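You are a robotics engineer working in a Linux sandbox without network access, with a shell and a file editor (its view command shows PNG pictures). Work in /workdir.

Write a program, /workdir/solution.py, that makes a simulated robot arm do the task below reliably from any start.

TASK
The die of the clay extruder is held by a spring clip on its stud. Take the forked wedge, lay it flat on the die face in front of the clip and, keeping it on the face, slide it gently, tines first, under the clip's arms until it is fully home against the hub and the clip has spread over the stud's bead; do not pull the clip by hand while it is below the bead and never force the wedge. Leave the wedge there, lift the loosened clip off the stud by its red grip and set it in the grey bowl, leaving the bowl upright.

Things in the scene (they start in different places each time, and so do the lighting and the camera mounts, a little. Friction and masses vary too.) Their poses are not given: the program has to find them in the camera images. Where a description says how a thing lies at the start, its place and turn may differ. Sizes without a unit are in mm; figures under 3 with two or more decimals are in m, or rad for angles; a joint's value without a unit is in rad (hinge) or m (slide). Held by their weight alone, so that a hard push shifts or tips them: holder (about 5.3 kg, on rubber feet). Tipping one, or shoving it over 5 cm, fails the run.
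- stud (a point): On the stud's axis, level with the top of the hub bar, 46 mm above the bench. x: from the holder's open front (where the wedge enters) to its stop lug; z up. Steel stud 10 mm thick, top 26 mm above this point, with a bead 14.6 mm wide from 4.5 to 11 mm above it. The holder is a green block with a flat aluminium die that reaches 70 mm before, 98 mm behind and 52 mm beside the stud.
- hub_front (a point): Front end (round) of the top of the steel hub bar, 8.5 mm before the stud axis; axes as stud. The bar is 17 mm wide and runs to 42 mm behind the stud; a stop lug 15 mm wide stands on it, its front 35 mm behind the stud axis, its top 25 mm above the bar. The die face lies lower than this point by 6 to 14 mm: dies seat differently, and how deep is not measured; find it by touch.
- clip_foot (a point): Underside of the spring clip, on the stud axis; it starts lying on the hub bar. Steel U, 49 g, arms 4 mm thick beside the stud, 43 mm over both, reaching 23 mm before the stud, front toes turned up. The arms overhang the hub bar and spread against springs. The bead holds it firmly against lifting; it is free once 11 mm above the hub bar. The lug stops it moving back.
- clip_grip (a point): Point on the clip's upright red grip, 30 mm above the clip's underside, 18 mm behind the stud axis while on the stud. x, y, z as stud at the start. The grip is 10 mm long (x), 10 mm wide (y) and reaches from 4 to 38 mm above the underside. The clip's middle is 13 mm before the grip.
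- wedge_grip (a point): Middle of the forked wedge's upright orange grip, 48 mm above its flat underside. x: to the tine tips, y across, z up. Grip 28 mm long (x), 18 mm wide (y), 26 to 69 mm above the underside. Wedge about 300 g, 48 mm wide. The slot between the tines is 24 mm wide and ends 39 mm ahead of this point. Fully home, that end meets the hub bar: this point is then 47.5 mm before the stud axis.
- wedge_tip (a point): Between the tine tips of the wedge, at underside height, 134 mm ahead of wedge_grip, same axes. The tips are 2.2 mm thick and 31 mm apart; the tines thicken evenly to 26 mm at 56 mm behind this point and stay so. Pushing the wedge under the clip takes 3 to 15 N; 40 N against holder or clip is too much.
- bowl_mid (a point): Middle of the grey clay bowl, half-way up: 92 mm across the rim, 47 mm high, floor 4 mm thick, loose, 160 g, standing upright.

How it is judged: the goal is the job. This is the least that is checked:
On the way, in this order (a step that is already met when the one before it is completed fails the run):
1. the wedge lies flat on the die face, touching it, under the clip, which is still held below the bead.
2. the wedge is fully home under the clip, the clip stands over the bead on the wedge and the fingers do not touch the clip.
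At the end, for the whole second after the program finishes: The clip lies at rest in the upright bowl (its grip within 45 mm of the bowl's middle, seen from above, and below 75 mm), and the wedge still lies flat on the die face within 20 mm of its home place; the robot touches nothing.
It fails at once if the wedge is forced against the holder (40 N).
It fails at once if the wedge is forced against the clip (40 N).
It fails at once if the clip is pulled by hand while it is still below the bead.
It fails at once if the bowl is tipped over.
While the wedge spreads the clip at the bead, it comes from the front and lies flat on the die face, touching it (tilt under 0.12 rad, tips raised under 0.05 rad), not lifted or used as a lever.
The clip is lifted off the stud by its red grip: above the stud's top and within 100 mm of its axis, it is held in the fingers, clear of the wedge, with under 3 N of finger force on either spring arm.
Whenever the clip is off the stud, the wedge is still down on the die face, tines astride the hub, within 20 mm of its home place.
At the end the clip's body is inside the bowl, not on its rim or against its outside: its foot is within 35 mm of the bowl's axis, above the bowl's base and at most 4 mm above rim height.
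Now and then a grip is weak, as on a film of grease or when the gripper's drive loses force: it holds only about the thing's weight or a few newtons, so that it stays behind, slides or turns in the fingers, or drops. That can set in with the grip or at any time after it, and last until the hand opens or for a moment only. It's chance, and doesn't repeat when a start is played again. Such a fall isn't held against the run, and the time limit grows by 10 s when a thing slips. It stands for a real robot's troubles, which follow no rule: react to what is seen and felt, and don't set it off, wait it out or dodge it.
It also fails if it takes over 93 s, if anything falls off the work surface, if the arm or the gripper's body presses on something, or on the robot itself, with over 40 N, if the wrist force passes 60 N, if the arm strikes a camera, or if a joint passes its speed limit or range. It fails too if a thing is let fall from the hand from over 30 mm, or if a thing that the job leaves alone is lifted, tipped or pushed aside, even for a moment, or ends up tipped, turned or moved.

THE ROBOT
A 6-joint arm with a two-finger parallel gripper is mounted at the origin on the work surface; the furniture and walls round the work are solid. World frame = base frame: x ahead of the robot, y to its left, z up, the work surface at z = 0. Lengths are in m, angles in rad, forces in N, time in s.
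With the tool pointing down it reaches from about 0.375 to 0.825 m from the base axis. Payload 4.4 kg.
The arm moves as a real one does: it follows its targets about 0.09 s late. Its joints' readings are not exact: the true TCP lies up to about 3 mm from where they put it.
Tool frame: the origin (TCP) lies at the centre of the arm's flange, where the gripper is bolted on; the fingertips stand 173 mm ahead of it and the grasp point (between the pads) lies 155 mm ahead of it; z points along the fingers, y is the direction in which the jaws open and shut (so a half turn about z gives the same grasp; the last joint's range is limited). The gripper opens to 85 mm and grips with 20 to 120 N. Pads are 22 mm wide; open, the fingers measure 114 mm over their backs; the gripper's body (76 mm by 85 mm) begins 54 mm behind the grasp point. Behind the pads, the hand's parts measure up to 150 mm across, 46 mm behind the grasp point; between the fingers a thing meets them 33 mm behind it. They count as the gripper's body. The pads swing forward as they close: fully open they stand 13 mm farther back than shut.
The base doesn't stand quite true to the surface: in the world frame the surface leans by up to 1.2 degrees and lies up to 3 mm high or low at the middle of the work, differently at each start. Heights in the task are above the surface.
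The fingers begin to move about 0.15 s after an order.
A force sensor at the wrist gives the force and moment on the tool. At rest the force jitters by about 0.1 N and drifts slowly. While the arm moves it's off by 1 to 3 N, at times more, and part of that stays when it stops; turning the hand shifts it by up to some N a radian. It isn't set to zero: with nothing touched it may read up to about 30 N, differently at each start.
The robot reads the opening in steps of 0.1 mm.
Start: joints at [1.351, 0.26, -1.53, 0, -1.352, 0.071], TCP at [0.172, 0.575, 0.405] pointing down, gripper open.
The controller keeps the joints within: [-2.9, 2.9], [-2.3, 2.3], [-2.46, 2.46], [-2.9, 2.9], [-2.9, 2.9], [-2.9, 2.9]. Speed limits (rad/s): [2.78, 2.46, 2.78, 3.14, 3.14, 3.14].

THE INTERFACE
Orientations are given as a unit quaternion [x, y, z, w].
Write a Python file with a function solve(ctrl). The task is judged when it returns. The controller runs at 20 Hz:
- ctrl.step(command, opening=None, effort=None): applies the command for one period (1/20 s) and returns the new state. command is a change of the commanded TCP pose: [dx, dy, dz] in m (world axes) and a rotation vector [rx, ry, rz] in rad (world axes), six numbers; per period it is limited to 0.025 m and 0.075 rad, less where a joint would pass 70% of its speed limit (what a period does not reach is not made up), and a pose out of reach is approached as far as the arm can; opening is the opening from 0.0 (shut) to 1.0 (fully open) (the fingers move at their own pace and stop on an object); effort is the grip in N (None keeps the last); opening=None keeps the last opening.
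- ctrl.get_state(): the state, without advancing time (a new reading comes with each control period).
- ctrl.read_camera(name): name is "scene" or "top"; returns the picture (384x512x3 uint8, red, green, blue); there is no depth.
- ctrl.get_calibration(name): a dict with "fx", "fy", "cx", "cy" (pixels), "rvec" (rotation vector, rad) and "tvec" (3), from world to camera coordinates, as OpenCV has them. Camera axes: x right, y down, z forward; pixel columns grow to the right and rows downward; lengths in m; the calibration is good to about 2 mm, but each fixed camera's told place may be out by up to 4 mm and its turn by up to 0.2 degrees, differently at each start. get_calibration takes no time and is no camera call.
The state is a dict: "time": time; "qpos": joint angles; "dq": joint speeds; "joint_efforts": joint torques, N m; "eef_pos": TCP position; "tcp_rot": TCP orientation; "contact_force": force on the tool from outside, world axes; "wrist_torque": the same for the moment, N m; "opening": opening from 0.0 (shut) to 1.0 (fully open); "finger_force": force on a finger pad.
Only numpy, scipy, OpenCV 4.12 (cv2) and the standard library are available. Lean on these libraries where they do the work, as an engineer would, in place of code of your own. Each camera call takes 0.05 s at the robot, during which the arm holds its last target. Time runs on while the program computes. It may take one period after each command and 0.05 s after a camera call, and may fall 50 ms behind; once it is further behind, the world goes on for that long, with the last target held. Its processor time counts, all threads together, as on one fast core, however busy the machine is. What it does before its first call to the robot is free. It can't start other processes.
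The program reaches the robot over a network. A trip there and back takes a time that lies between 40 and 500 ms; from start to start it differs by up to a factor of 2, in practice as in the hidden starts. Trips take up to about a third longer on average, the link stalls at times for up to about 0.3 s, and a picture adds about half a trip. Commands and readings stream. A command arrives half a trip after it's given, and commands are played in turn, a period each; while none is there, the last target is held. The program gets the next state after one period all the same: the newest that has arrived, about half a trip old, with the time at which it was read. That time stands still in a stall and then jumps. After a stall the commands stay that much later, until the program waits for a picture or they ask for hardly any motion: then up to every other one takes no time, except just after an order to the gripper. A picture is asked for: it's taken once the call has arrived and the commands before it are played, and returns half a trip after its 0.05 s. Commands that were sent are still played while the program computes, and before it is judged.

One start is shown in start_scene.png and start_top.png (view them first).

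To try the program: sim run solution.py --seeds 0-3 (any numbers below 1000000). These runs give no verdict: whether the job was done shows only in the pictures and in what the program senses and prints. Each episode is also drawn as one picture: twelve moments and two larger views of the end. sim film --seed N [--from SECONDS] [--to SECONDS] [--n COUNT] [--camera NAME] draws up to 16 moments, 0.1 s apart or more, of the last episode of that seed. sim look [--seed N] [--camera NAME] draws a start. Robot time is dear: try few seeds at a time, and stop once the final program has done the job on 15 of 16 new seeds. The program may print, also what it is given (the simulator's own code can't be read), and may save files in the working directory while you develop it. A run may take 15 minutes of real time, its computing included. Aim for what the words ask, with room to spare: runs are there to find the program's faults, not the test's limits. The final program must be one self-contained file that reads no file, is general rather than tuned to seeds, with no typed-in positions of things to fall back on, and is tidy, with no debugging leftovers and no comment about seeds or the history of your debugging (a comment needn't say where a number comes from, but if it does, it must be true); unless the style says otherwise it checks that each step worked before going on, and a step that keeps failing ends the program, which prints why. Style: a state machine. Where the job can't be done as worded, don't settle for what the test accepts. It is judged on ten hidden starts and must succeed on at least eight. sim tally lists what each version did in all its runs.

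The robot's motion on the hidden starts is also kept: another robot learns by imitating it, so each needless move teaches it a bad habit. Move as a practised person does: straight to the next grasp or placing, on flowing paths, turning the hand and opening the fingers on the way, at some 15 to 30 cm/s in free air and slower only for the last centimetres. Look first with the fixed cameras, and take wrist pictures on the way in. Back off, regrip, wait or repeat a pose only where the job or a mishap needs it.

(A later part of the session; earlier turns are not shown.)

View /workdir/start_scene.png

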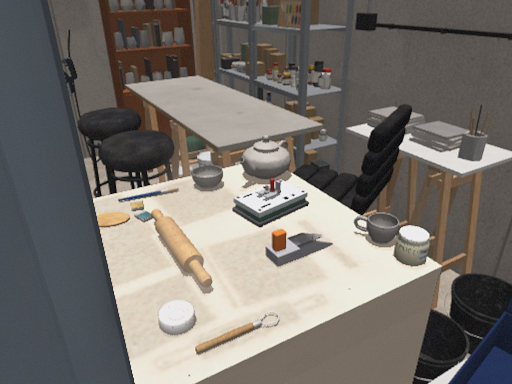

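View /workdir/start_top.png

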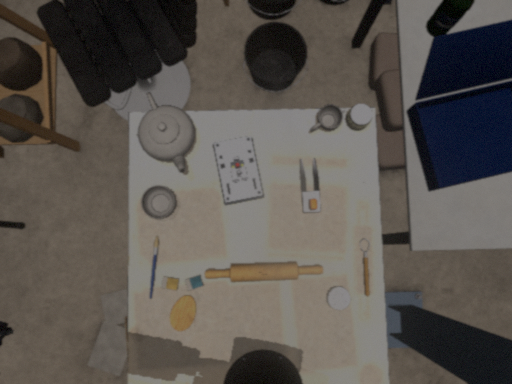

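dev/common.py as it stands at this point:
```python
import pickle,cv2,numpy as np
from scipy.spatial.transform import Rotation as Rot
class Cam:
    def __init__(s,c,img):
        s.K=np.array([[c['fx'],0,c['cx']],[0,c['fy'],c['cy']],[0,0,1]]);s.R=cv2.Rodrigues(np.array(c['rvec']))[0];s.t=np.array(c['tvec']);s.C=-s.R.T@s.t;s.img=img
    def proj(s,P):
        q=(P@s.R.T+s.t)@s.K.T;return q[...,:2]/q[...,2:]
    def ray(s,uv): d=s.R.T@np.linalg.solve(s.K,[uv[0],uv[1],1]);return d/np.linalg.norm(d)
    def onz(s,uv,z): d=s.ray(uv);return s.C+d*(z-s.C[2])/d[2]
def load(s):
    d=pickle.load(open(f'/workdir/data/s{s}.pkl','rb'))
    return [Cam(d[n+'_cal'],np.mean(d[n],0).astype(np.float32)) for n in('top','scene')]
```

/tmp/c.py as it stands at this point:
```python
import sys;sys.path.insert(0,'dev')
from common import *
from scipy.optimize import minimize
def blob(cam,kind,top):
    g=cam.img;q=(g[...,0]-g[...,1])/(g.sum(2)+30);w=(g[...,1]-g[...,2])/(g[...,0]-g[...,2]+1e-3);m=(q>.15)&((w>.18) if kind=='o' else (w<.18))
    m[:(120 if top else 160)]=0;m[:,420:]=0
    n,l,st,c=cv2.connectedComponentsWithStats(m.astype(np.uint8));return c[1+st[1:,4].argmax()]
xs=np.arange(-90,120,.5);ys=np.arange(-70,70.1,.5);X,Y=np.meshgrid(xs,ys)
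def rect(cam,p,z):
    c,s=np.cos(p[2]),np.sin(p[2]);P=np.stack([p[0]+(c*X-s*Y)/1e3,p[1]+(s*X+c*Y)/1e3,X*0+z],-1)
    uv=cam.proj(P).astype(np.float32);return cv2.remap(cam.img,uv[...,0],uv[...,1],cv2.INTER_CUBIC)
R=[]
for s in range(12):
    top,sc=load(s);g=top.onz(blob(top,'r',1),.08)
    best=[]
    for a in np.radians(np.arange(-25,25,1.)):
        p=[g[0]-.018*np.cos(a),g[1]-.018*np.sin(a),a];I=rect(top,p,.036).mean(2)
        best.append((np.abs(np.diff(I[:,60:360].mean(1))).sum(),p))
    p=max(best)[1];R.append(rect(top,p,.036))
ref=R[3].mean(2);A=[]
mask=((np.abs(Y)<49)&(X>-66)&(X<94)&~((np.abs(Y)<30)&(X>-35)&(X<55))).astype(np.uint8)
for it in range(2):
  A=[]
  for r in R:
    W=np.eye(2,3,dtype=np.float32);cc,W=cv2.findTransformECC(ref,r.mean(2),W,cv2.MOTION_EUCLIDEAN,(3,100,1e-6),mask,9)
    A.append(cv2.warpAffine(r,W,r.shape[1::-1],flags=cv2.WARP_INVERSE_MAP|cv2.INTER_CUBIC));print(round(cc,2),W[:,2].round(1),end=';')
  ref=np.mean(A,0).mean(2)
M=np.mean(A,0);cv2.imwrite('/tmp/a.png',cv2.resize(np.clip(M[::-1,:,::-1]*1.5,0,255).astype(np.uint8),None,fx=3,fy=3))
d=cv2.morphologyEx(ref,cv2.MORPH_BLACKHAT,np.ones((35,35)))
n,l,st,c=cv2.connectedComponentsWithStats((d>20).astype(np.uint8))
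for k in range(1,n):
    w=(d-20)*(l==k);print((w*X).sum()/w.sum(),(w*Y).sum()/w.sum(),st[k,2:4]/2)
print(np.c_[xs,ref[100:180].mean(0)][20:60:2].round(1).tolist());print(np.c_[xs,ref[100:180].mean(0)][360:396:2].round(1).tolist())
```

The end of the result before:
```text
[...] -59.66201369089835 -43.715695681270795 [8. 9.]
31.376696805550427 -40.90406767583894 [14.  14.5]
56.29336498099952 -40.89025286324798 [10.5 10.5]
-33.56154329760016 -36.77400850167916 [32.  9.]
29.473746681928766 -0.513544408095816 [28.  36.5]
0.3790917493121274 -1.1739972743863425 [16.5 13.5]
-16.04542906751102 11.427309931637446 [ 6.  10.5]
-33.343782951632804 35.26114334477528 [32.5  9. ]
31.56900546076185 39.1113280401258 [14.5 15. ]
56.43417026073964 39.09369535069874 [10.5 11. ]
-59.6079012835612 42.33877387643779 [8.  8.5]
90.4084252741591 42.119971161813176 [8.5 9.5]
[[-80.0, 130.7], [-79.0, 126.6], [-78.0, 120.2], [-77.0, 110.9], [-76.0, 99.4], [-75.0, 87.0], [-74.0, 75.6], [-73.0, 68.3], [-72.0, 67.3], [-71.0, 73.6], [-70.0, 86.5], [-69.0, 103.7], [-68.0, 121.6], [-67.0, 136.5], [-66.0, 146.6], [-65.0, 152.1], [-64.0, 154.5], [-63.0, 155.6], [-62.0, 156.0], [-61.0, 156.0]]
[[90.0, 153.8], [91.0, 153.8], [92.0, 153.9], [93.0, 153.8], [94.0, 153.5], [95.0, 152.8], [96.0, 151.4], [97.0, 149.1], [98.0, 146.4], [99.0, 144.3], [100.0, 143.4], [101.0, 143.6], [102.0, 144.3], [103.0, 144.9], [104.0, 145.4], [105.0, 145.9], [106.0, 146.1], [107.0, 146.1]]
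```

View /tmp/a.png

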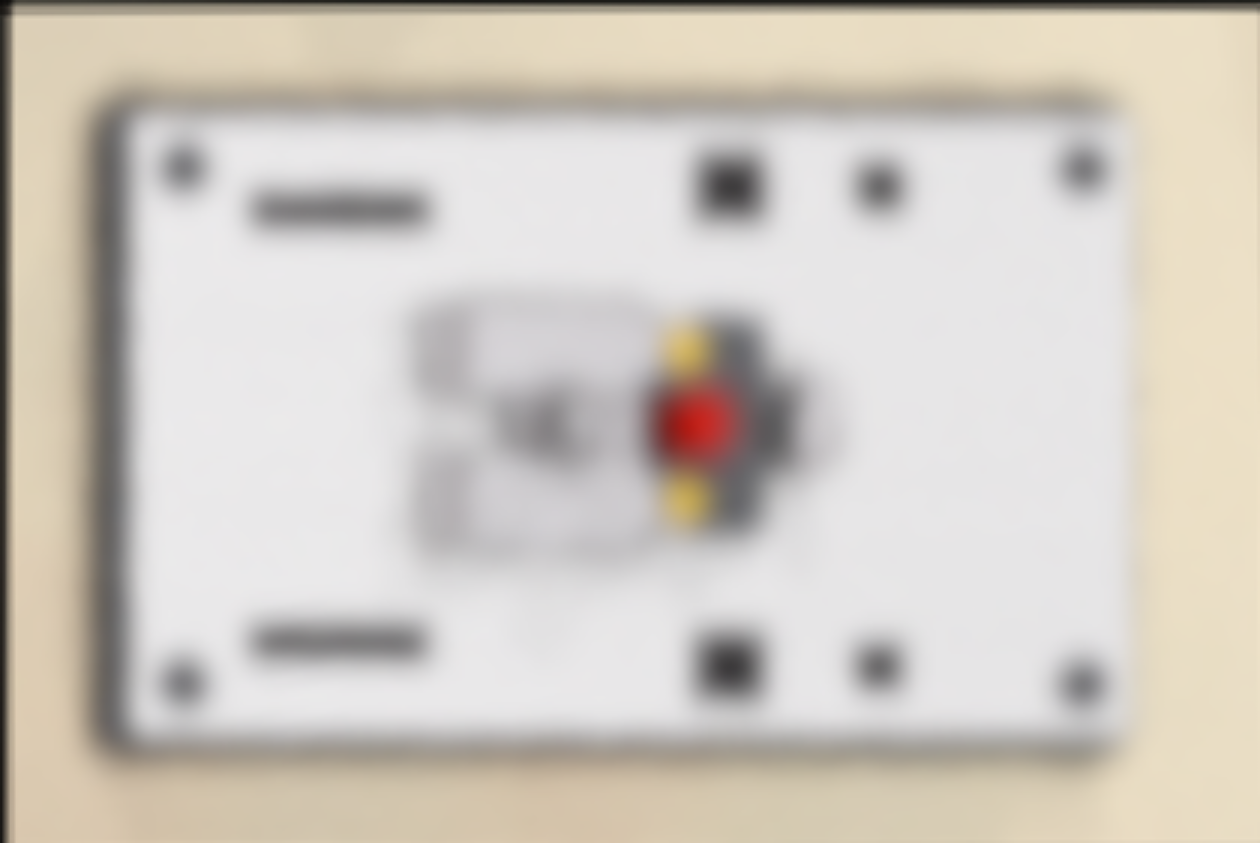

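```bash
cd /workdir; cat > dev/vision.py <<'E'
from collections import namedtuple

import cv2
import numpy as np
from scipy.optimize import least_squares
from scipy.spatial import ConvexHull
from scipy.spatial.transform import Rotation

cv2.setNumThreads(1)

MM = 1e-3
UP = np.array([0.0, 0.0, 1.0])

# Holder and clip, in the stud's frame.
HUB_HEIGHT = 46 * MM
CLIP_GRIP = np.array([18, 0, 30]) * MM
DIE_MARKS = np.array([(x, side * y, 0) for side in (1, -1) for x, y in
                      ((-61, 43), (89, 43), (-35, 36), (30, 40), (55, 40))]) * MM
DIE_MARK_SIZES = np.array([(7, 7), (7, 7), (30, 4), (12, 12), (8, 8)] * 2) * MM
# Wedge, in its own frame: origin on the underside, below the grip.
WEDGE_GRIP = np.array([0, 0, 48]) * MM
WEDGE_TIP = np.array([134, 0, 0]) * MM
WEDGE_HOME = -47.5 * MM
BOWL_RADIUS, BOWL_HEIGHT, BOWL_FLOOR = 46 * MM, 47 * MM, 4 * MM


class Failure(Exception):
    """The job cannot go on; the message says why."""


# ---------------------------------------------------------------- geometry

def pose(position=(0, 0, 0), rotvec=(0, 0, 0)):
    T = np.eye(4)
    T[:3, :3] = cv2.Rodrigues(np.array(rotvec, float))[0]
    T[:3, 3] = position
    return T


def flat_pose(x, y, z, yaw):
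    return pose((x, y, z), (0, 0, yaw))


def apply(T, points):
    return points @ T[:3, :3].T + T[:3, 3]


def inv(T):
    return np.linalg.inv(T)


def unit(v):
    return v / (np.linalg.norm(v, axis=-1, keepdims=True) + 1e-12)


def rotvec_of(R):
    return Rotation.from_matrix(R[:3, :3]).as_rotvec()


def yaw_of(T):
    return np.arctan2(T[1, 0], T[0, 0])


def tilt_of(T):
    return np.arccos(np.clip(T[2, 2], -1, 1))


def box(xs, ys, zs):
    return [(x, y, z) for x in xs for y in ys for z in zs]


class Solid:
    """A thing made of convex parts, with points sampled along its edges.

    Each part is (corners in mm, whether its inner edges show as well as its outline).
    """

    def __init__(self, parts, spacing=4 * MM):
        self.hulls, corners, rows = [], [], []
        for index, (points, creases) in enumerate(parts):
            hull = ConvexHull(np.array(points, float) * MM)
            self.hulls.append(np.unique(hull.equations.round(7), axis=0))
            corners.append(hull.points)
            for face, neighbours in enumerate(hull.neighbors):
                for other in neighbours[neighbours > face]:
                    n1, n2 = hull.equations[[face, other], :3]
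                    if n1 @ n2 > 0.999:
                        continue
                    a, b = hull.points[np.intersect1d(hull.simplices[face], hull.simplices[other])]
                    count = int(np.linalg.norm(b - a) / spacing)
                    rows += [np.r_[a + (b - a) * (k + 1) / (count + 1), unit(b - a), n1, n2, index, creases]
                             for k in range(count)]
        rows = np.array(rows)
        self.points, self.along, self.n1, self.n2 = (rows[:, k:k + 3] for k in (0, 3, 6, 9))
        self.part, self.creases = rows[:, 12], rows[:, 13] > 0
        self.corners = np.vstack(corners)

    def hides(self, points, eye, owner=-1):
        """Which points lie behind this solid, seen from eye (both in its frame)."""
        hidden = np.zeros(len(points), bool)
        for index, planes in enumerate(self.hulls):
            height = points @ planes[:, :3].T + planes[:, 3] - 0.2 * MM
            rate = (eye - points) @ planes[:, :3].T + 1e-12
            cross = -height / rate
            enter = np.where(rate < 0, cross, 0).max(axis=1)
            leave = np.where(rate > 0, cross, 1).min(axis=1)
            hidden |= (leave - np.maximum(enter, 0) > 1 * MM) & (owner != index)
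        return hidden

    def edges(self, eye):
        """Edge points and directions that show from eye (in the solid's frame)."""
        view = eye - self.points
        front1, front2 = (view * self.n1).sum(1) > 0, (view * self.n2).sum(1) > 0
        shown = np.flatnonzero((front1 ^ front2) | (front1 & front2 & self.creases))
        shown = shown[~self.hides(self.points[shown], eye, self.part[shown])]
        return self.points[shown], self.along[shown]


class Rim:
    """The outer edge of the bowl's rim; the near side is left out in slanting views."""

    def __init__(self):
        angle = np.linspace(0, 2 * np.pi, 48, endpoint=False)
        self.outward = np.c_[np.cos(angle), np.sin(angle), 0 * angle]
        self.points = self.outward * BOWL_RADIUS + UP * (BOWL_HEIGHT - 1 * MM)

    def edges(self, eye):
        shown = self.outward @ unit(eye) < 0.4
        return self.points[shown], np.cross(UP, self.outward[shown])


def tine(side):
    return (box((39, 78), (12 * side, 24 * side), (0, 26))
            + box((134,), (15.5 * side, 20.5 * side), (0, 2.2)))


def rounded_post(x, half_x, half_y, z0, z1, cut):
    return (box((x - half_x, x + half_x), (cut - half_y, half_y - cut), (z0, z1 - cut))
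            + box((x + cut - half_x, x + half_x - cut), (-half_y, half_y), (z0, z1 - cut))
            + box((x + cut - half_x, x + half_x - cut), (cut - half_y, half_y - cut), (z1,)))


WEDGE = Solid([(box((-19, 39), (-24, 24), (0, 26)), True), (tine(1), False), (tine(-1), False),
               (rounded_post(0, 14, 9, 26, 69, 2), False)])
RED_POST = Solid([(rounded_post(18, 5, 5, 4, 38, 1), False)], spacing=3 * MM)
DIE = Solid([(box((-70, 98), (-52, 52), (-0.1, 0)), False)], spacing=6 * MM)
RIM = Rim()


# ------------------------------------------------------------------ vision

class View:
    """A picture with the camera's pose (camera to world)."""

    def __init__(self, image, calibration, mount=None):
        self.rgb = np.asarray(image, np.float32)
        self.grey = self.rgb.mean(axis=2)
        self.focal = np.array([calibration["fx"], calibration["fy"]])
        self.centre = np.array([calibration["cx"], calibration["cy"]])
        told = inv(pose(np.ravel(calibration["tvec"]), np.ravel(calibration["rvec"])))
        self.mount = told if mount is None else mount

    @property
    def eye(self):
        return self.mount[:3, 3]

    def project(self, points, mount=None):
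        mount = self.mount if mount is None else mount
        local = (points - mount[:3, 3]) @ mount[:3, :3]
        return local[..., :2] / local[..., 2:] * self.focal + self.centre

    def ray(self, pixel):
        return unit(self.mount[:3, :3] @ np.r_[(pixel - self.centre) / self.focal, 1])

    def at_height(self, pixel, z):
        ray = self.ray(pixel)
        return self.eye + ray * (z - self.eye[2]) / ray[2]

    def sample(self, pixels, image=None):
        return cv2.remap(self.rgb if image is None else image, pixels.astype(np.float32), None,
                         cv2.INTER_LINEAR, borderMode=cv2.BORDER_REPLICATE)

    def blobs(self, colour):
        """Centres of the patches that have the colour of the "red" or the "orange" grip."""
        r, g, b = cv2.split(self.rgb)
        vivid = (r - g) / (r + g + b + 30)
        hue = (g - b) / np.maximum(r - b, 1)
        if colour == "red":
            mask = (vivid > 0.15) & (hue < 0.16)
        else:
            mask = (vivid > 0.13) & (hue > 0.2) & (r - b > 0.5 * r) & (r > 60)
        _, _, stats, centres = cv2.connectedComponentsWithStats(mask.astype(np.uint8))
        least = 5 if colour == "red" else 18
        return [(c, s[4]) for c, s in zip(centres[1:], stats[1:]) if least <= s[4] < 900]

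    def outline(self, shape, T, screens=()):
        """Visible edge points of a shape: in its frame, in the picture, and their normals there."""
        points, along = shape.edges(apply(inv(T), self.eye))
        for solid, S in screens:
            back = inv(S)
            shown = ~solid.hides(apply(back @ T, points), apply(back, self.eye))
            points, along = points[shown], along[shown]
        pixels = self.project(apply(T, points))
        tangent = self.project(apply(T, points + along * MM)) - pixels
        return points, pixels, unit(tangent[:, ::-1] * [1, -1])

    def contrast(self, shape, T, width=1.0, screens=()):
        """From 0 to 1: how well edges in the picture bear out the shape at this pose."""
        _, pixels, normals = self.outline(shape, T, screens)
        if len(pixels) < 4:
            return 0.0
        sides = self.sample(pixels[:, None] + normals[:, None] * np.array([[-width], [width]]))
        step = np.linalg.norm(sides[:, 1] - sides[:, 0], axis=1)
        return float(np.mean(step / (step + 40)))


Match = namedtuple("Match", "points normals pixels weights")


def match_edges(view, shape, T, reach, screens=()):
    """Pair the shape's edge points with the picture's nearest strong edges."""
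    points, pixels, normals = view.outline(shape, T, screens)
    if not len(points):
        return Match(points, normals, pixels, np.zeros(0))
    offsets = np.arange(-reach - 1, reach + 1.01, 0.25)
    profile = view.sample(pixels[:, None] + normals[:, None] * offsets[:, None])
    slope = np.linalg.norm(profile[:, 4:] - profile[:, :-4], axis=2)
    slope = cv2.GaussianBlur(slope, (5, 1), 1.2)
    offsets = offsets[2:-2]
    peak = (slope[:, 1:-1] >= slope[:, :-2]) & (slope[:, 1:-1] > slope[:, 2:])
    merit = peak * slope[:, 1:-1] * np.exp(-(offsets[1:-1] / reach) ** 2)
    best, rows = merit.argmax(axis=1) + 1, np.arange(len(points))
    before, top, after = (slope[rows, best + k] for k in (-1, 0, 1))
    shift = offsets[best] + 0.125 * np.clip((after - before) / (2 * top - before - after + 1e-6), -1, 1)
    weights = (merit.max(axis=1) > 5) * top / (top + 20) / 0.5
    return Match(points, normals, pixels + normals * shift[:, None], weights)


def match_marks(view, die, screens=()):
    """Pair the dark marks on the die face with their centres in the picture."""
    grid = np.stack(np.meshgrid(*[np.linspace(-1, 1, 25)] * 2, [0]), -1).reshape(-1, 3)
    rows = []
    for mark, size in zip(DIE_MARKS, DIE_MARK_SIZES):
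        window = mark + grid * np.r_[size / 2 + 4.5 * MM, 0]
        if any(solid.hides(apply(inv(S) @ die, window[::8]), apply(inv(S), view.eye)).any()
               for solid, S in screens):
            continue
        pixels = view.project(apply(die, window))
        grey = view.sample(pixels[None], view.grey)[0]
        light = np.percentile(grey, 80)
        dark = np.maximum(light - grey - 0.3 * (light - grey.min()), 0)
        if light - grey.min() > 0.12 * light:
            rows += [np.r_[mark, normal, dark @ pixels / dark.sum(), 1 / 0.25] for normal in np.eye(2)]
    rows = np.reshape(rows, (-1, 8))
    return Match(rows[:, :3], rows[:, 3:5], rows[:, 5:7], rows[:, 7])


def misfit(view, match, T, mount=None):
    """Weighted pixel errors, compressed so that shadows and wrong pairs count little."""
    error = ((view.project(apply(T, match.points), mount) - match.pixels) * match.normals).sum(axis=1)
    return np.arcsinh(1.5 * error * match.weights) / 1.5


def find_grip(top, scene, colour):
    """The place over the bench where both cameras see the colour, or None."""
    found = []
    for a, area_a in top.blobs(colour):
        for b, area_b in scene.blobs(colour):
            ra, rb = top.ray(a), scene.ray(b)
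            ta, tb = np.linalg.lstsq(np.c_[ra, -rb], scene.eye - top.eye, rcond=None)[0]
            pa, pb = top.eye + ta * ra, scene.eye + tb * rb
            point = (pa + pb) / 2
            if np.linalg.norm(pa - pb) < 0.02 and -0.015 < point[2] < 0.14 and in_reach(point):
                found.append((area_a * area_b, point))
    return max(found, key=lambda f: f[0])[1] if found else None


def in_reach(point):
    return point[0] > 0 and 0.3 < np.hypot(point[0], point[1]) < 0.87


def guess_wedge(top, grip):
    """Rough (x, y, yaw) of the wedge lying on the bench, from its grip."""
    place = top.at_height(top.project(grip), grip[2])[:2]
    yaws = np.radians(np.arange(-180, 180, 3))
    yaw = max(yaws, key=lambda a: top.contrast(WEDGE, flat_pose(*place, 0, a), 1.5))
    return np.r_[place, yaw]


def guess_holder(view, grip):
    """Rough (x, y, yaw) of the stud, from the clip's grip and the marks on the die."""
    dark = cv2.GaussianBlur(cv2.morphologyEx(view.grey, cv2.MORPH_BLACKHAT, np.ones((7, 7))), None, 0.8)
    shifts = np.array(box(*[np.arange(-10, 10.1, 2) * MM] * 2, (0,)))
    best = []
    for yaw in np.radians(np.arange(-180, 180, 2)):
        die = flat_pose(*grip[:2], HUB_HEIGHT - 10 * MM, yaw) @ pose((-CLIP_GRIP[0], 0, 0))
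        pixels = view.project(apply(die, DIE_MARKS) + shifts[:, None])
        score = np.sqrt(view.sample(pixels, dark)).sum(axis=1)
        best.append((score.max(), *(die[:2, 3] + shifts[score.argmax(), :2]), yaw))
    return np.array(max(best)[1:])


def guess_bowl(top, scene, taken):
    """Rough (x, y) of the bowl: a dark ring of its size that both cameras see."""
    def darker_inside(view, centres, outward, gap):
        ring = centres[:, None] + UP * BOWL_HEIGHT
        inner, outer = (view.sample(view.project(ring + outward * (BOWL_RADIUS + d)), view.grey)
                        for d in (-gap, gap))
        return np.clip((outer - inner) / (outer + 1), -0.2, 0.2).mean(axis=1)

    grid = np.array(box(np.arange(0.25, 0.87, 0.004), np.arange(-0.5, 0.5, 0.004), (0,)))
    grid = grid[np.abs(np.hypot(grid[:, 0], grid[:, 1]) - 0.585) < 0.27]
    for point in taken:
        grid = grid[np.linalg.norm(grid[:, :2] - point[:2], axis=1) > 0.07]
    score = np.concatenate([darker_inside(top, part, RIM.outward[::2], 4 * MM)
                            for part in np.array_split(grid, 4)])
    found = []
    for _ in range(5):
        centre, merit = grid[score.argmax()], score.max()
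        score[np.linalg.norm(grid - centre, axis=1) < 0.03] = -1
        side = max(scene.contrast(RIM, pose(centre + UP * dz)) for dz in np.arange(-10, 10.1, 2) * MM)
        found.append((merit * side, *centre[:2]))
    if max(found)[0] < 0.03:
        raise Failure("the bowl is not to be seen")
    return np.array(max(found)[1:])


Layout = namedtuple("Layout", "mounts bench stud die wedge bowl")


def survey(top, scene):
    """Fit holder, wedge, bowl, the bench's lean and both cameras' errors to one pair of pictures."""
    views = top, scene
    red, orange = find_grip(top, scene, "red"), find_grip(top, scene, "orange")
    if red is None or orange is None:
        raise Failure("the clip's or the wedge's grip is not to be seen")
    red = top.at_height(min((c for c, _ in top.blobs("red")),
                            key=lambda c: np.linalg.norm(c - top.project(red))), HUB_HEIGHT + 34 * MM)
    holder = guess_holder(top, red)
    # Unknowns: two cameras (6 each), bench (height, lean), die depth, holder, wedge, bowl.
    start = np.r_[np.zeros(15), 10 * MM, holder, guess_wedge(top, orange), guess_bowl(top, scene, (red, orange))]
    spread = np.r_[([2.3 * MM] * 3 + [0.002] * 3) * 2, 3 * MM, 0.01, 0.01, 3 * MM,
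                   0.02, 0.02, 0.1, 0.02, 0.02, 0.1, 0.02, 0.02]
    told = [view.mount for view in views]
    middle = np.r_[holder[:2], 0]

    def layout(u):
        p = start + u * spread
        bench = pose(middle + UP * p[12], (p[13], p[14], 0)) @ pose(-middle)
        stud = bench @ flat_pose(p[16], p[17], HUB_HEIGHT, p[18])
        return Layout([told[k] @ pose(p[6 * k:6 * k + 3], p[6 * k + 3:6 * k + 6]) for k in (0, 1)],
                      bench, stud, stud @ pose(-UP * p[15]),
                      bench @ flat_pose(p[19], p[20], 0, p[21]), bench @ pose((p[22], p[23], 0)))

    def errors(u, matches):
        now = layout(u)
        return np.concatenate([u] + [misfit(views[k], match, getattr(now, name), now.mounts[k])
                                     for k, name, match in matches])

    u = np.zeros(len(start))
    for reach in (5, 3.5, 2.5, 1.5, 1.25):
        now, matches = layout(u), []
        for k, view in enumerate(views):
            view.mount = now.mounts[k]
            matches += [(k, "wedge", match_edges(view, WEDGE, now.wedge, reach)),
                        (k, "stud", match_edges(view, RED_POST, now.stud, reach)),
                        (k, "bowl", match_edges(view, RIM, now.bowl, reach))]
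            if view is scene:
                matches.append((k, "die", match_edges(view, DIE, now.die, reach)))
            if view is top or reach < 3:
                matches.append((k, "die", match_marks(view, now.die, [(RED_POST, now.stud)])))
        u = least_squares(errors, u, args=(matches,), max_nfev=5).x
    now = layout(u)
    top.mount, scene.mount = now.mounts
    survey.dbg = u, start + u * spread, matches
    return now
E
cat > dev/tv.py <<'E'
import sys,time,pickle;sys.path.insert(0,'/workdir/dev')
from vision import *
np.set_printoptions(precision=1,suppress=True,linewidth=200)
def draw(view,items,centre,w=55,h=36,z=5):
    u,v=view.project(centre).astype(int);x0,y0=max(u-w,0),max(v-h,0)
    im=cv2.resize(np.ascontiguousarray(view.rgb[y0:y0+2*h,x0:x0+2*w,::-1]).astype(np.uint8),None,fx=z,fy=z,interpolation=cv2.INTER_CUBIC)
    for sh,T in items:
        px=view.project(apply(T,sh)) if isinstance(sh,np.ndarray) else view.outline(sh,T)[1]
        for p in px: cv2.circle(im,tuple((((p-[x0,y0])+.5)*z-.5).round().astype(int).tolist()),1,(0,255,0),-1)
    return cv2.resize(im,(2*w*z,2*h*z))
if __name__=='__main__':
  rows=[]
  for s in map(int,sys.argv[1:]):
    d=pickle.load(open(f'/workdir/data/s{s}.pkl','rb'))
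    top,sc=[View(d[n][0],d[n+'_cal']) for n in('top','scene')]
    t=time.process_time();L=survey(top,sc);t=time.process_time()-t
    u,p,M=survey.dbg
    print(s,'t%.2f'%t,u[:12],'h,lean,depth',p[12:16]*1e3,'|',np.array([np.median(np.abs(misfit((top,sc)[k],m,getattr(L,n))/np.maximum(m.weights,.1)))*10 for k,n,m in M]), [round(v.contrast(sh,T),2) for v in (top,sc) for sh,T in((WEDGE,L.wedge),(RIM,L.bowl),(DIE,L.die))])
    it=[(WEDGE,L.wedge),(RED_POST,L.stud),(DIE,L.die),(DIE_MARKS,L.die),(RIM,L.bowl)]
    rows.append(np.hstack([draw(v,it,c,w,z=4) for v in(top,sc) for c,w in((apply(L.wedge,WEDGE_TIP*.4+UP*.02),30 if v is top else 55),(L.stud[:3,3],30 if v is top else 50),(L.bowl[:3,3]+UP*.03,28))]))
  cv2.imwrite('/tmp/a.png',np.vstack(rows[:4]));cv2.imwrite('/tmp/b.png',np.vstack(rows[4:8] or rows[:1]));cv2.imwrite('/tmp/c.png',np.vstack(rows[8:12] or rows[:1]))
E
OMP_NUM_THREADS=1 python3 dev/tv.py 0 1 2 3 4 5 6 7 8 9 10 11
```

View /tmp/a.png

```text
0 t0.29 [ 0.5  0.4 -0.1 -0.5  0.3  0.   0.1  0.4  0.9 -0.7  0.3 -0.3] h,lean,depth [ 2.6  9.4  0.7 12.1] | [4.1 3.8 4.1 1.  3.5 1.5 3.3 2.5 2. ] [0.52, 0.49, 0.61, 0.59, 0.6, 0.61]
1 t0.28 [ 0.2 -0.7 -0.3  0.8  0.4 -0.5 -0.8 -0.2 -0.2  0.3 -0.   0. ] h,lean,depth [-2.6 14.2 11.8  7.2] | [3.1 1.7 3.3 0.9 2.6 4.5 2.  2.1 1.9] [0.54, 0.48, 0.53, 0.63, 0.68, 0.62]
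2 t0.29 [-0.4  0.4  0.3 -0.6 -0.5 -0.1  0.6 -0.3 -0.4 -0.1  0.7 -0.1] h,lean,depth [-0.2 16.6 -5.1 10.5] | [4.  4.3 2.  0.5 3.2 3.  3.  1.7 1.1] [0.51, 0.48, 0.54, 0.57, 0.67, 0.64]
3 t0.30 [-0.5  0.   0.1 -0.  -0.7 -0.2  0.3 -0.5 -0.9 -0.   0.3  0.2] h,lean,depth [ -3.1   7.1 -15.7   6.5] | [3.9 3.5 4.  1.5 2.4 3.7 4.2 1.2 1.3] [0.58, 0.62, 0.57, 0.72, 0.6, 0.62]
4 t0.32 [ 0.1 -0.4 -1.1  0.4 -0.  -1.1 -0.3  0.5  0.3 -0.5  0.9  0.3] h,lean,depth [-1.9  9.   6.4  9.8] | [3.5 3.  3.  0.7 2.  3.2 2.1 1.4 1.1] [0.58, 0.62, 0.47, 0.67, 0.72, 0.68]
5 t0.30 [-0.1 -0.4 -1.1  0.3  0.3 -0.8 -0.2  0.2 -0.1 -0.1  0.5  0.2] h,lean,depth [-4.1 25.4 -6.7  5.1] | [3.8 3.5 3.7 1.  2.8 3.3 2.6 1.7 1.2] [0.55, 0.58, 0.53, 0.72, 0.76, 0.65]
6 t0.31 [-0.1 -0.1  0.2  0.  -0.3 -0.2 -0.1  0.3 -0.  -0.4  0.4 -0.3] h,lean,depth [ 1.9 11.2  9.1 13.8] | [3.2 2.9 2.1 1.2 2.7 2.5 2.6 1.4 1.7] [0.54, 0.51, 0.43, 0.64, 0.69, 0.59]
7 t0.32 [-0.2  0.2  0.3 -0.4  0.   0.3  0.2 -0.3 -0.3 -0.  -0.1 -0.2] h,lean,depth [ -0.5  25.3 -10.    7.1] | [3.2 3.9 1.8 1.6 2.  2.9 2.9 1.5 2. ] [0.55, 0.53, 0.52, 0.7, 0.74, 0.62]
8 t0.32 [-0.  -0.5 -0.2  0.4 -0.1 -0.7 -0.4 -0.  -0.3  0.   0.3  0.2] h,lean,depth [-1.7  6.4 -1.  10.6] | [2.  2.4 2.4 0.8 2.3 3.8 1.7 1.4 2. ] [0.6, 0.62, 0.56, 0.67, 0.7, 0.66]
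9 t0.32 [ 0.3  1.  -0.5 -1.2  0.2  0.5  0.8 -0.   0.9  0.2  0.4 -0.5] h,lean,depth [ 0.3 -7.9 15.7 10.2] | [3.2 2.3 3.1 0.9 2.6 4.1 3.1 1.4 2. ] [0.56, 0.54, 0.51, 0.68, 0.72, 0.64]
10 t0.31 [-0.3 -0.3 -0.2  0.4  0.1 -0.6 -0.2  0.4 -0.2  0.   0.4  0.3] h,lean,depth [ 0.2 10.9  7.2  9.3] | [4.1 3.3 3.8 0.7 2.7 3.  1.8 1.9 2.2] [0.56, 0.53, 0.61, 0.66, 0.65, 0.58]
11 t0.31 [-0.4 -0.4 -0.3  0.4 -0.7  0.2 -0.1 -0.4 -0.9  0.2 -0.2 -0.2] h,lean,depth [-4.3 -5.1 -1.8  5.9] | [3.8 3.7 2.9 0.8 2.7 2.9 3.6 1.4 1.7] [0.52, 0.5, 0.52, 0.57, 0.6, 0.57]
```

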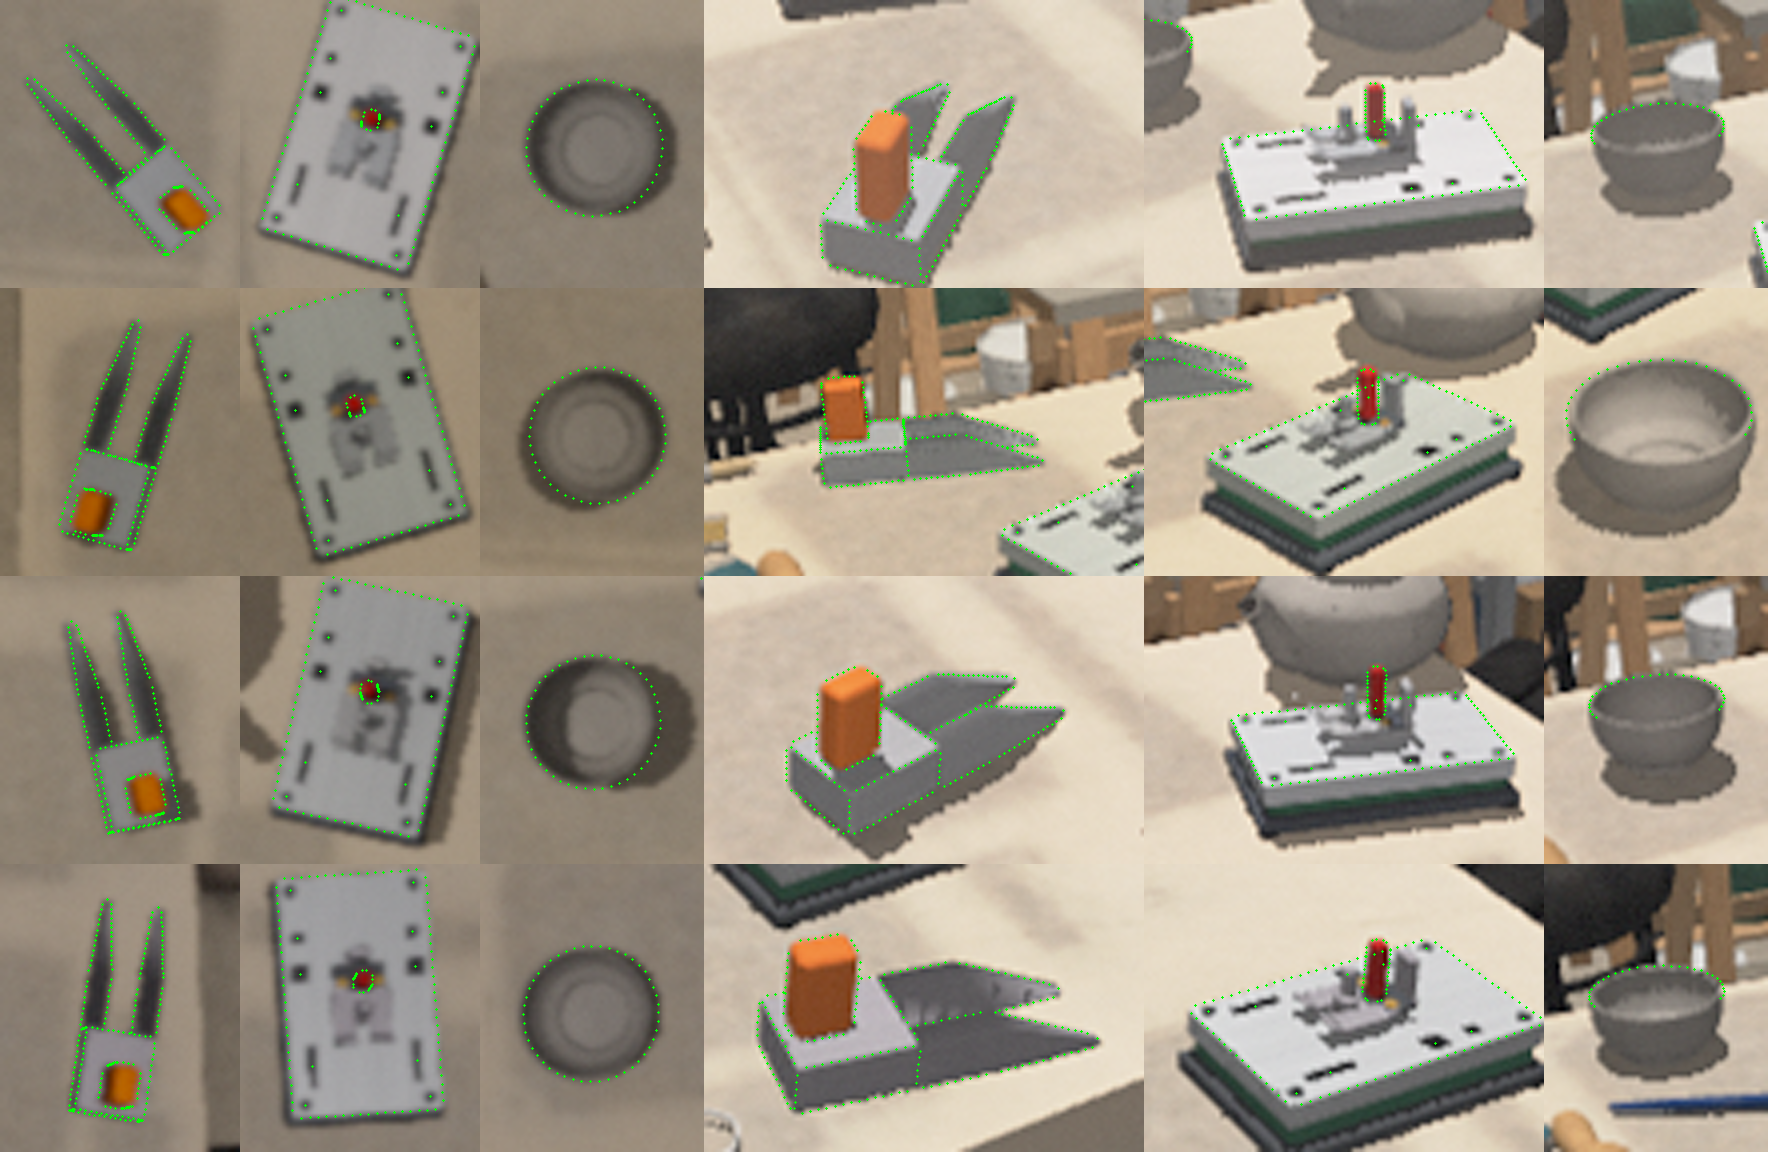

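```bash
cd /workdir; cat > /tmp/g.py <<'E'
import sys,pickle;sys.path.insert(0,'/workdir/dev')
from vision import *
import scipy.sparse as sp
np.set_printoptions(precision=2,suppress=True,linewidth=200)
D=[]
for s in range(12):
    d=pickle.load(open(f'/workdir/data/s{s}.pkl','rb'))
    V=[View(np.mean(d[n],0),d[n+'_cal']) for n in('top','scene')];told=[v.mount for v in V]
    L=survey(*V);u,p,M=survey.dbg;D.append((V,told,p,M))
spread = np.r_[([2.3 * MM] * 3 + [0.002] * 3) * 2, 2 * MM, 0.01, 0.01, 3 * MM,0.02, 0.02, 0.1, 0.02, 0.02, 0.1, 0.02, 0.02]
names='k1t k1s ft fs die_x0 die_x1 die_ynear die_yfar markz markx rimr rimz tail gripx gripy gripz tipx tipin tipout redx redw redz bodyy'.split()
def res(z):
    g=dict(zip(names,z[:len(names)]));out=[z[:len(names)]*.3]
    for i,(V,told,p0,M) in enumerate(D):
        u=z[len(names)+24*i:][:24];p=p0+u*spread;pr=p/spread;pr[15]-=10/3;out.append(pr[:16])
        mid=np.r_[p0[16:18],0]
        bench = pose(mid + UP * p[12], (p[13], p[14], 0)) @ pose(-mid);stud = bench @ flat_pose(p[16], p[17], HUB_HEIGHT, p[18])
        T=dict(stud=stud,die=stud@pose(-UP*p[15]),wedge=bench @ flat_pose(p[19], p[20], 0, p[21]),bowl=bench @ pose((p[22], p[23], 0)))
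        for k,n,m in M:
            P=m.points/MM;Q=P.copy();x,y,zz=P.T
            if n=='die' and m.weights.min()!=4:
                Q[:,0]+=g['die_x0']*(x<-69.9)+g['die_x1']*(x>97.9);Q[:,1]+=g['die_ynear']*(y<-51.9)+g['die_yfar']*(y>51.9)
            elif n=='die': Q[:,2]+=g['markz']*0;Q[:,0]+=g['markx']
            elif n=='bowl': Q[:,:2]*=1+g['rimr']/46;Q[:,2]+=g['rimz']
            elif n=='stud': Q[:,0]=18+g['redx']+(x-18)*(1+g['redw']/5);Q[:,1]*=1+g['redw']/5;Q[:,2]+=g['redz']*(zz>36.9)
            else:
                gr=zz>26.01;Q[:,0]+=g['tail']*(x<-18.9)+gr*x/14*g['gripx']+g['tipx']*np.clip((x-78)/56,0,1);Q[:,1]+=gr*y/9*g['gripy']+np.sign(y)*np.clip((x-78)/56,0,1)*np.where(abs(y)<18,g['tipin'],g['tipout'])+np.sign(y)*(abs(y)>23.9)*g['bodyy'];Q[:,2]+=g['gripz']*(zz>66.9)
            v=V[k];mt=told[k]@pose(p[6*k:6*k+3],p[6*k+3:6*k+6]);px=v.project(apply(T[n],Q*MM),mt)
            r=(px-v.centre)/v.focal;px=v.centre+v.focal*r*(1+.003*g['ft' if k==0 else 'fs']+.02*g['k1t' if k==0 else 'k1s']*(r**2).sum(1,keepdims=True))
            out.append(np.arcsinh(1.5*((px-m.pixels)*m.normals).sum(1)*m.weights)/1.5)
        if cnt is not None: cnt.append(sum(map(len,out)))
    return np.concatenate(out)
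cnt=[len(names)];z=np.zeros(len(names)+24*12);r=res(z);S=sp.lil_matrix((len(r),len(z)));S[:,:len(names)]=1
for i in range(12):S[cnt[i]:cnt[i+1],len(names)+24*i:len(names)+24*i+24]=1
cnt=None
from scipy.optimize._numdiff import approx_derivative,group_columns
S=S.tocsr();gr=group_columns(S)
o=least_squares(res,z,jac=lambda z:approx_derivative(res,z,method='2-point',sparsity=(S,gr)).toarray(),max_nfev=25);print((r**2).sum()/2,o.cost);print({n:round(float(v),2) for n,v in zip(names,o.x)})
for i in range(12):print(((D[i][2]+o.x[len(names)+24*i:][:24]*spread)[:16]*1e3).round(1))
E
python3 /tmp/g.py
```

```text
1173.1664400719637 969.2204988485257
{'k1t': -3.7, 'k1s': -1.35, 'ft': -0.01, 'fs': 0.36, 'die_x0': 0.03, 'die_x1': -1.26, 'die_ynear': -2.01, 'die_yfar': -1.86, 'markz': -0.0, 'markx': 0.57, 'rimr': -0.5, 'rimz': -1.09, 'tail': 0.15, 'gripx': -0.75, 'gripy': -1.2, 'gripz': 0.24, 'tipx': -0.51, 'tipin': 0.51, 'tipout': 2.13, 'redx': 0.2, 'redw': -0.57, 'redz': 0.05, 'bodyy': -0.17}
[ 1.   1.1 -0.  -1.1  0.7  0.8  0.6  1.7  2.4 -1.8 -0.1 -0.7  2.   9.5  2.8 11.6]
[ 0.7 -1.4 -0.1  1.5  1.1 -0.6 -1.5 -0.8 -0.4  0.8 -0.5  0.1 -0.9  9.5 11.5  6.9]
[-0.9  1.3  1.2 -1.3 -0.9  0.2  1.4 -0.5 -0.6 -0.3  0.9 -0.2  0.4 17.  -4.1 10.2]
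[ -1.    0.3   0.1  -0.2  -1.2  -0.1   0.8  -1.4  -1.6   0.1   0.5   0.4  -1.4   6.5 -16.5   6.2]
[ 0.7 -0.6 -1.4  0.8  0.3 -2.2 -0.7  0.9  1.  -0.8  1.6  0.9 -0.2  3.2  8.5  9.4]
[ 0.1 -0.8 -2.5  0.7  0.6 -1.4 -0.4 -0.2 -0.2  0.   1.   0.4 -2.1 19.3 -2.9  4.9]
[-0.1  0.   1.4 -0.  -0.5 -0.1 -0.   0.9  0.3 -1.1  0.4 -0.5  1.7  5.7 11.4 13.1]
[-0.2  0.7  1.6 -0.7  0.1  0.9  0.5 -0.9 -0.3 -0.  -0.5 -0.5  0.5 20.5 -8.2  6.9]
[ 0.1 -0.9  1.   0.9 -0.1 -1.  -0.9 -0.6 -0.7  0.2  0.3  0.4  0.   2.2 -0.2 10.4]
[ 0.9  2.5 -0.8 -2.6  0.7  0.9  1.8  0.4  2.5  0.1  0.7 -0.8  0.7 -9.6 13.6  9.9]
[-0.5 -0.5  0.3  0.5  0.5 -0.5 -0.3  1.3 -0.2  0.   0.2  0.1  1.  10.3 11.1  8.7]
[-0.4 -0.8 -1.   0.7 -0.7  0.3 -0.3 -1.2 -1.4  0.8 -0.4 -0.3 -2.1 -5.9 -1.3  5.8]
```

```bash
cd /workdir; python3 - <<'E'
s=open('dev/vision.py').read()
s=s.replace("(15.5 * side, 20.5 * side)","(15.5 * side, 22 * side)").replace("rounded_post(0, 14, 9, 26, 69, 2)","rounded_post(0, 13.5, 8.5, 26, 69, 2.5)")
s=s.replace("box((-70, 98), (-52, 52), (-0.1, 0))","box((-70, 97), (-52, 52), (-1.1, -1))").replace("(BOWL_HEIGHT - 1 * MM)","(BOWL_HEIGHT - 2 * MM)")
open('dev/vision.py','w').write(s)
E
cat > dev/rec.py <<'E'


_solve = solve
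class _Rec:
    def __init__(s, c): s.c = c; s.log = []; s.pics = []; s.sum=np.zeros(3)
    def step(s, cmd, opening=None, effort=None):
        st = s.c.step(cmd, opening=opening, effort=effort); s.sum=s.sum+np.array(cmd[:3]); s.log.append(dict(st, cmd=np.array(cmd), sum=s.sum, op=opening, tag=_TAG[0])); return st
    def get_state(s): return s.c.get_state()
    def get_calibration(s, n): return s.c.get_calibration(n)
    def read_camera(s, n):
        im = s.c.read_camera(n); s.pics.append((n, _TAG[0], len(s.log), im, s.c.get_state())); return im
_TAG=['']
def solve(ctrl):
    import pickle, traceback
    r = _Rec(ctrl)
    try: _solve(r)
    except Exception: print(traceback.format_exc())
    cal={n:ctrl.get_calibration(n) for n in('top','scene')}
    key='%05d'%(int(abs(cal['top']['tvec'][0])*1e9)%100000)
    pickle.dump(dict(log=r.log,pics=r.pics,cal=cal,s0=None),open(f'/workdir/runs/{key}.pkl','wb')); print('saved',key)
E
cat > dev/arm.py <<'E'


# ------------------------------------------------------------------ motion

PERIOD = 0.05
FULL_OPENING = 85 * MM
# The hand's frame: origin at the grasp point, y along the jaws, z up the wrist.
TCP_TO_HAND = pose((0, 0, 0.155), (np.pi, 0, 0))
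HAND_TO_TCP = inv(TCP_TO_HAND)


def rounded(corners, radius):
    """Closely spaced points along a polyline whose corners are rounded off."""
    corners = np.array(corners)
    points, t = [corners[:1]], np.linspace(0, 1, 20)[:, None]
    for a, b, c in zip(corners, corners[1:], corners[2:]):
        enter = b + unit(a - b) * min(radius, np.linalg.norm(a - b) * (0.5 if len(points) > 1 else 0.7))
        leave = b + unit(c - b) * min(radius, np.linalg.norm(c - b) * 0.5)
        points.append((1 - t) ** 2 * enter + 2 * t * (1 - t) * b + t ** 2 * leave)
    points = np.vstack(points + [corners[-1:]])
    run = np.r_[0, np.cumsum(np.linalg.norm(np.diff(points, axis=0), axis=1) + 1e-9)]
    even = np.linspace(0, run[-1], max(int(run[-1] / MM), 20))
    return np.stack([np.interp(even, run, points[:, k]) for k in range(3)], axis=1), even


def trajectory(start, vias, goal, speed, radius=0.06, turn=(0.0, 0.85), accel=0.6):
    """One hand pose per period along a flowing path; the hand turns over the given share of it."""
    points, run = rounded([start[:3, 3], *vias, goal[:3, 3]], radius)
    spin = rotvec_of(goal @ inv(start))
    share = np.clip((run / run[-1] - turn[0]) / (turn[1] - turn[0]), 0, 1)
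    share = share ** 2 * (3 - 2 * share)
    bend = np.linalg.norm(np.gradient(np.gradient(points, run, axis=0), run, axis=0), axis=1)
    limit = np.minimum.reduce([np.full(len(run), speed), np.sqrt(1.5 * accel / (bend + 1e-6)),
                               0.9 / (np.gradient(share, run) * np.linalg.norm(spin) + 1e-6),
                               0.04 + 4 * (run[-1] - run)])
    limit[[0, -1]] = 0
    limit = np.sqrt((limit ** 2 + 2 * accel * np.abs(run[:, None] - run)).min(axis=1))
    clock = np.r_[0, np.cumsum(2 * np.diff(run) / (limit[1:] + limit[:-1]))]
    for t in np.linspace(0, clock[-1], int(np.ceil(clock[-1] / PERIOD)) + 1)[1:]:
        T = pose(rotvec=spin * np.interp(t, clock, share)) @ start
        T[:3, 3] = [np.interp(t, clock, points[:, k]) for k in range(3)]
        yield T


class Arm:
    """Streams hand poses to the robot and keeps its newest readings."""

    def __init__(self, ctrl):
        self.ctrl = ctrl
        self.state = ctrl.get_state()
        self.target = self.hand
        self.stale = 0

    @property
    def hand(self):
        tcp = pose(self.state["eef_pos"], Rotation.from_quat(self.state["tcp_rot"]).as_rotvec())
        return tcp @ TCP_TO_HAND

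    @property
    def force(self):
        return np.array(self.state["contact_force"])

    @property
    def gap(self):
        return self.state["opening"] * FULL_OPENING

    def step(self, target=None, gap=None, effort=None):
        target = self.target if target is None else target
        old, new = self.target @ HAND_TO_TCP, target @ HAND_TO_TCP
        command = np.r_[new[:3, 3] - old[:3, 3], rotvec_of(new @ inv(old))]
        before = self.state["time"]
        self.state = self.ctrl.step(command, opening=None if gap is None else gap / FULL_OPENING, effort=effort)
        self.stale = self.stale + 1 if self.state["time"] <= before else 0
        self.target = target

    def move(self, vias, goal, speed, gap=None, **shape):
        for T in trajectory(self.target, vias, goal, speed, **shape):
            self.step(T, gap)
            gap = None
E
cat > dev/proto.py <<'E'

def solve(ctrl):
    np.set_printoptions(precision=1,suppress=True)
    arm=Arm(ctrl)
    top,scene=[View(ctrl.read_camera(n),ctrl.get_calibration(n)) for n in('top','scene')]
    L=survey(top,scene); print(survey.dbg[1][12:]*1e3)
    hold=pose((0,0,.052))
    g=L.wedge@hold
    a,b=arm.target[:3,3],g[:3,3]+UP*.09
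    mid=(a+b)/2; mid[:2]*=max(1,.47/np.hypot(*mid[:2])); mid[2]=.2
    _TAG[0]='reach';arm.move([mid,b],g,.3,gap=.046,radius=.2)
    _TAG[0]='close';arm.step(gap=0,effort=100)
    for _ in range(18):arm.step()
    _TAG[0]='carry'
    lay=L.die@pose((-.038-.134,0,0))@hold
    up=lay@pose(UP*.006)
    p0=g[:3,3].copy();p0[2]=lay[2,3]+.025
    side=np.sign(apply(inv(L.die),p0)[1])
    arm.move([p0,apply(lay,np.array([-.005,side*.08,.025])),apply(lay,UP*.025)],up,.2,turn=(.1,.7),radius=.04)
    _TAG[0]='wait'
    for _ in range(6):arm.step()
    f0=arm.force;_TAG[0]='down'
    for i in range(80):
        arm.step(arm.target@pose(-UP*.0002))
        if arm.force[2]-f0[2]>3.5:break
    print('touch',apply(inv(lay),arm.hand[:3,3])*1e3,apply(inv(lay),arm.target[:3,3])*1e3)
    _TAG[0]='pic'
    for _ in range(6):arm.step()
    ctrl.read_camera('scene');ctrl.read_camera('top')
    _TAG[0]='slide'
    for i in range(200):
        f=(arm.force-f0)@L.die[:3,:3]
        dy=np.clip(np.sign(f[1])*max(abs(f[1])-2,0)*.00005,-.0004,.0004)
        dz=np.clip((f[2]-3.5)*.00002,-.0002,.0002)
        x=apply(inv(L.die),arm.target[:3,3])[0]
        v=.001 if x<-.056 else .0003
        arm.step(pose(L.die[:3,:3]@[v,dy,dz])@arm.target)
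        if -f[0]>22 or x>-.04 or (x>-.056 and -f[0]>14):break
    print('home',apply(inv(L.die),arm.hand[:3,3])*1e3,f)
    _TAG[0]='open'
    for _ in range(6):arm.step()
    ctrl.read_camera('scene')
    arm.step(gap=.04)
    for _ in range(10):arm.step()
    c=L.die@pose((.018,0,.026+.032))
    arm.move([arm.target[:3,3]+UP*.05],c@pose(UP*.04),.2)
    ctrl.read_camera('scene');ctrl.read_camera('top')
E
mkdir -p runs; cat dev/vision.py dev/arm.py dev/proto.py dev/rec.py > t.py; sim run t.py --seeds 0-1
```

```text
seed 0: ran (22.41 s, 0.39 s of it while the program computed)
  peaks (forces smoothed over 0.04 s; joint_speed as a share of its limit): {'wrist_N': 21.46, 'joint_speed': 0.43}
  printed:
    [   2.4    9.8    0.7   11.6  528.7   21.6 -295.9  396.6 -215.   689.9
      471.9  238.2]
    touch [ 0.3  0.3 -1.9] [ 0.   0.  -3.2]
    home [-48.9  -0.2  51.6] [-14.2   2.7   9.4]
    saved 42875
seed 1: ran (19.79 s, 0.39 s of it while the program computed)
  peaks (forces smoothed over 0.04 s; joint_speed as a share of its limit): {'wrist_N': 38.77, 'joint_speed': 0.33}
  printed:
    [  -2.8   11.5   12.4    6.7  519.8   68.9  267.1  407.1  301.9 -292.4
      440.5 -134.1]
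    touch [1.  0.2 2.4] [-0.   0.   0.4]
    home [-51.4   0.   53.8] [-14.3  -1.5  14. ]
    saved 35949
seed 0 drawn, picture: /workdir/pics/film_14_0.png
seed 1 drawn, picture: /workdir/pics/film_14_1.png
2 run
```

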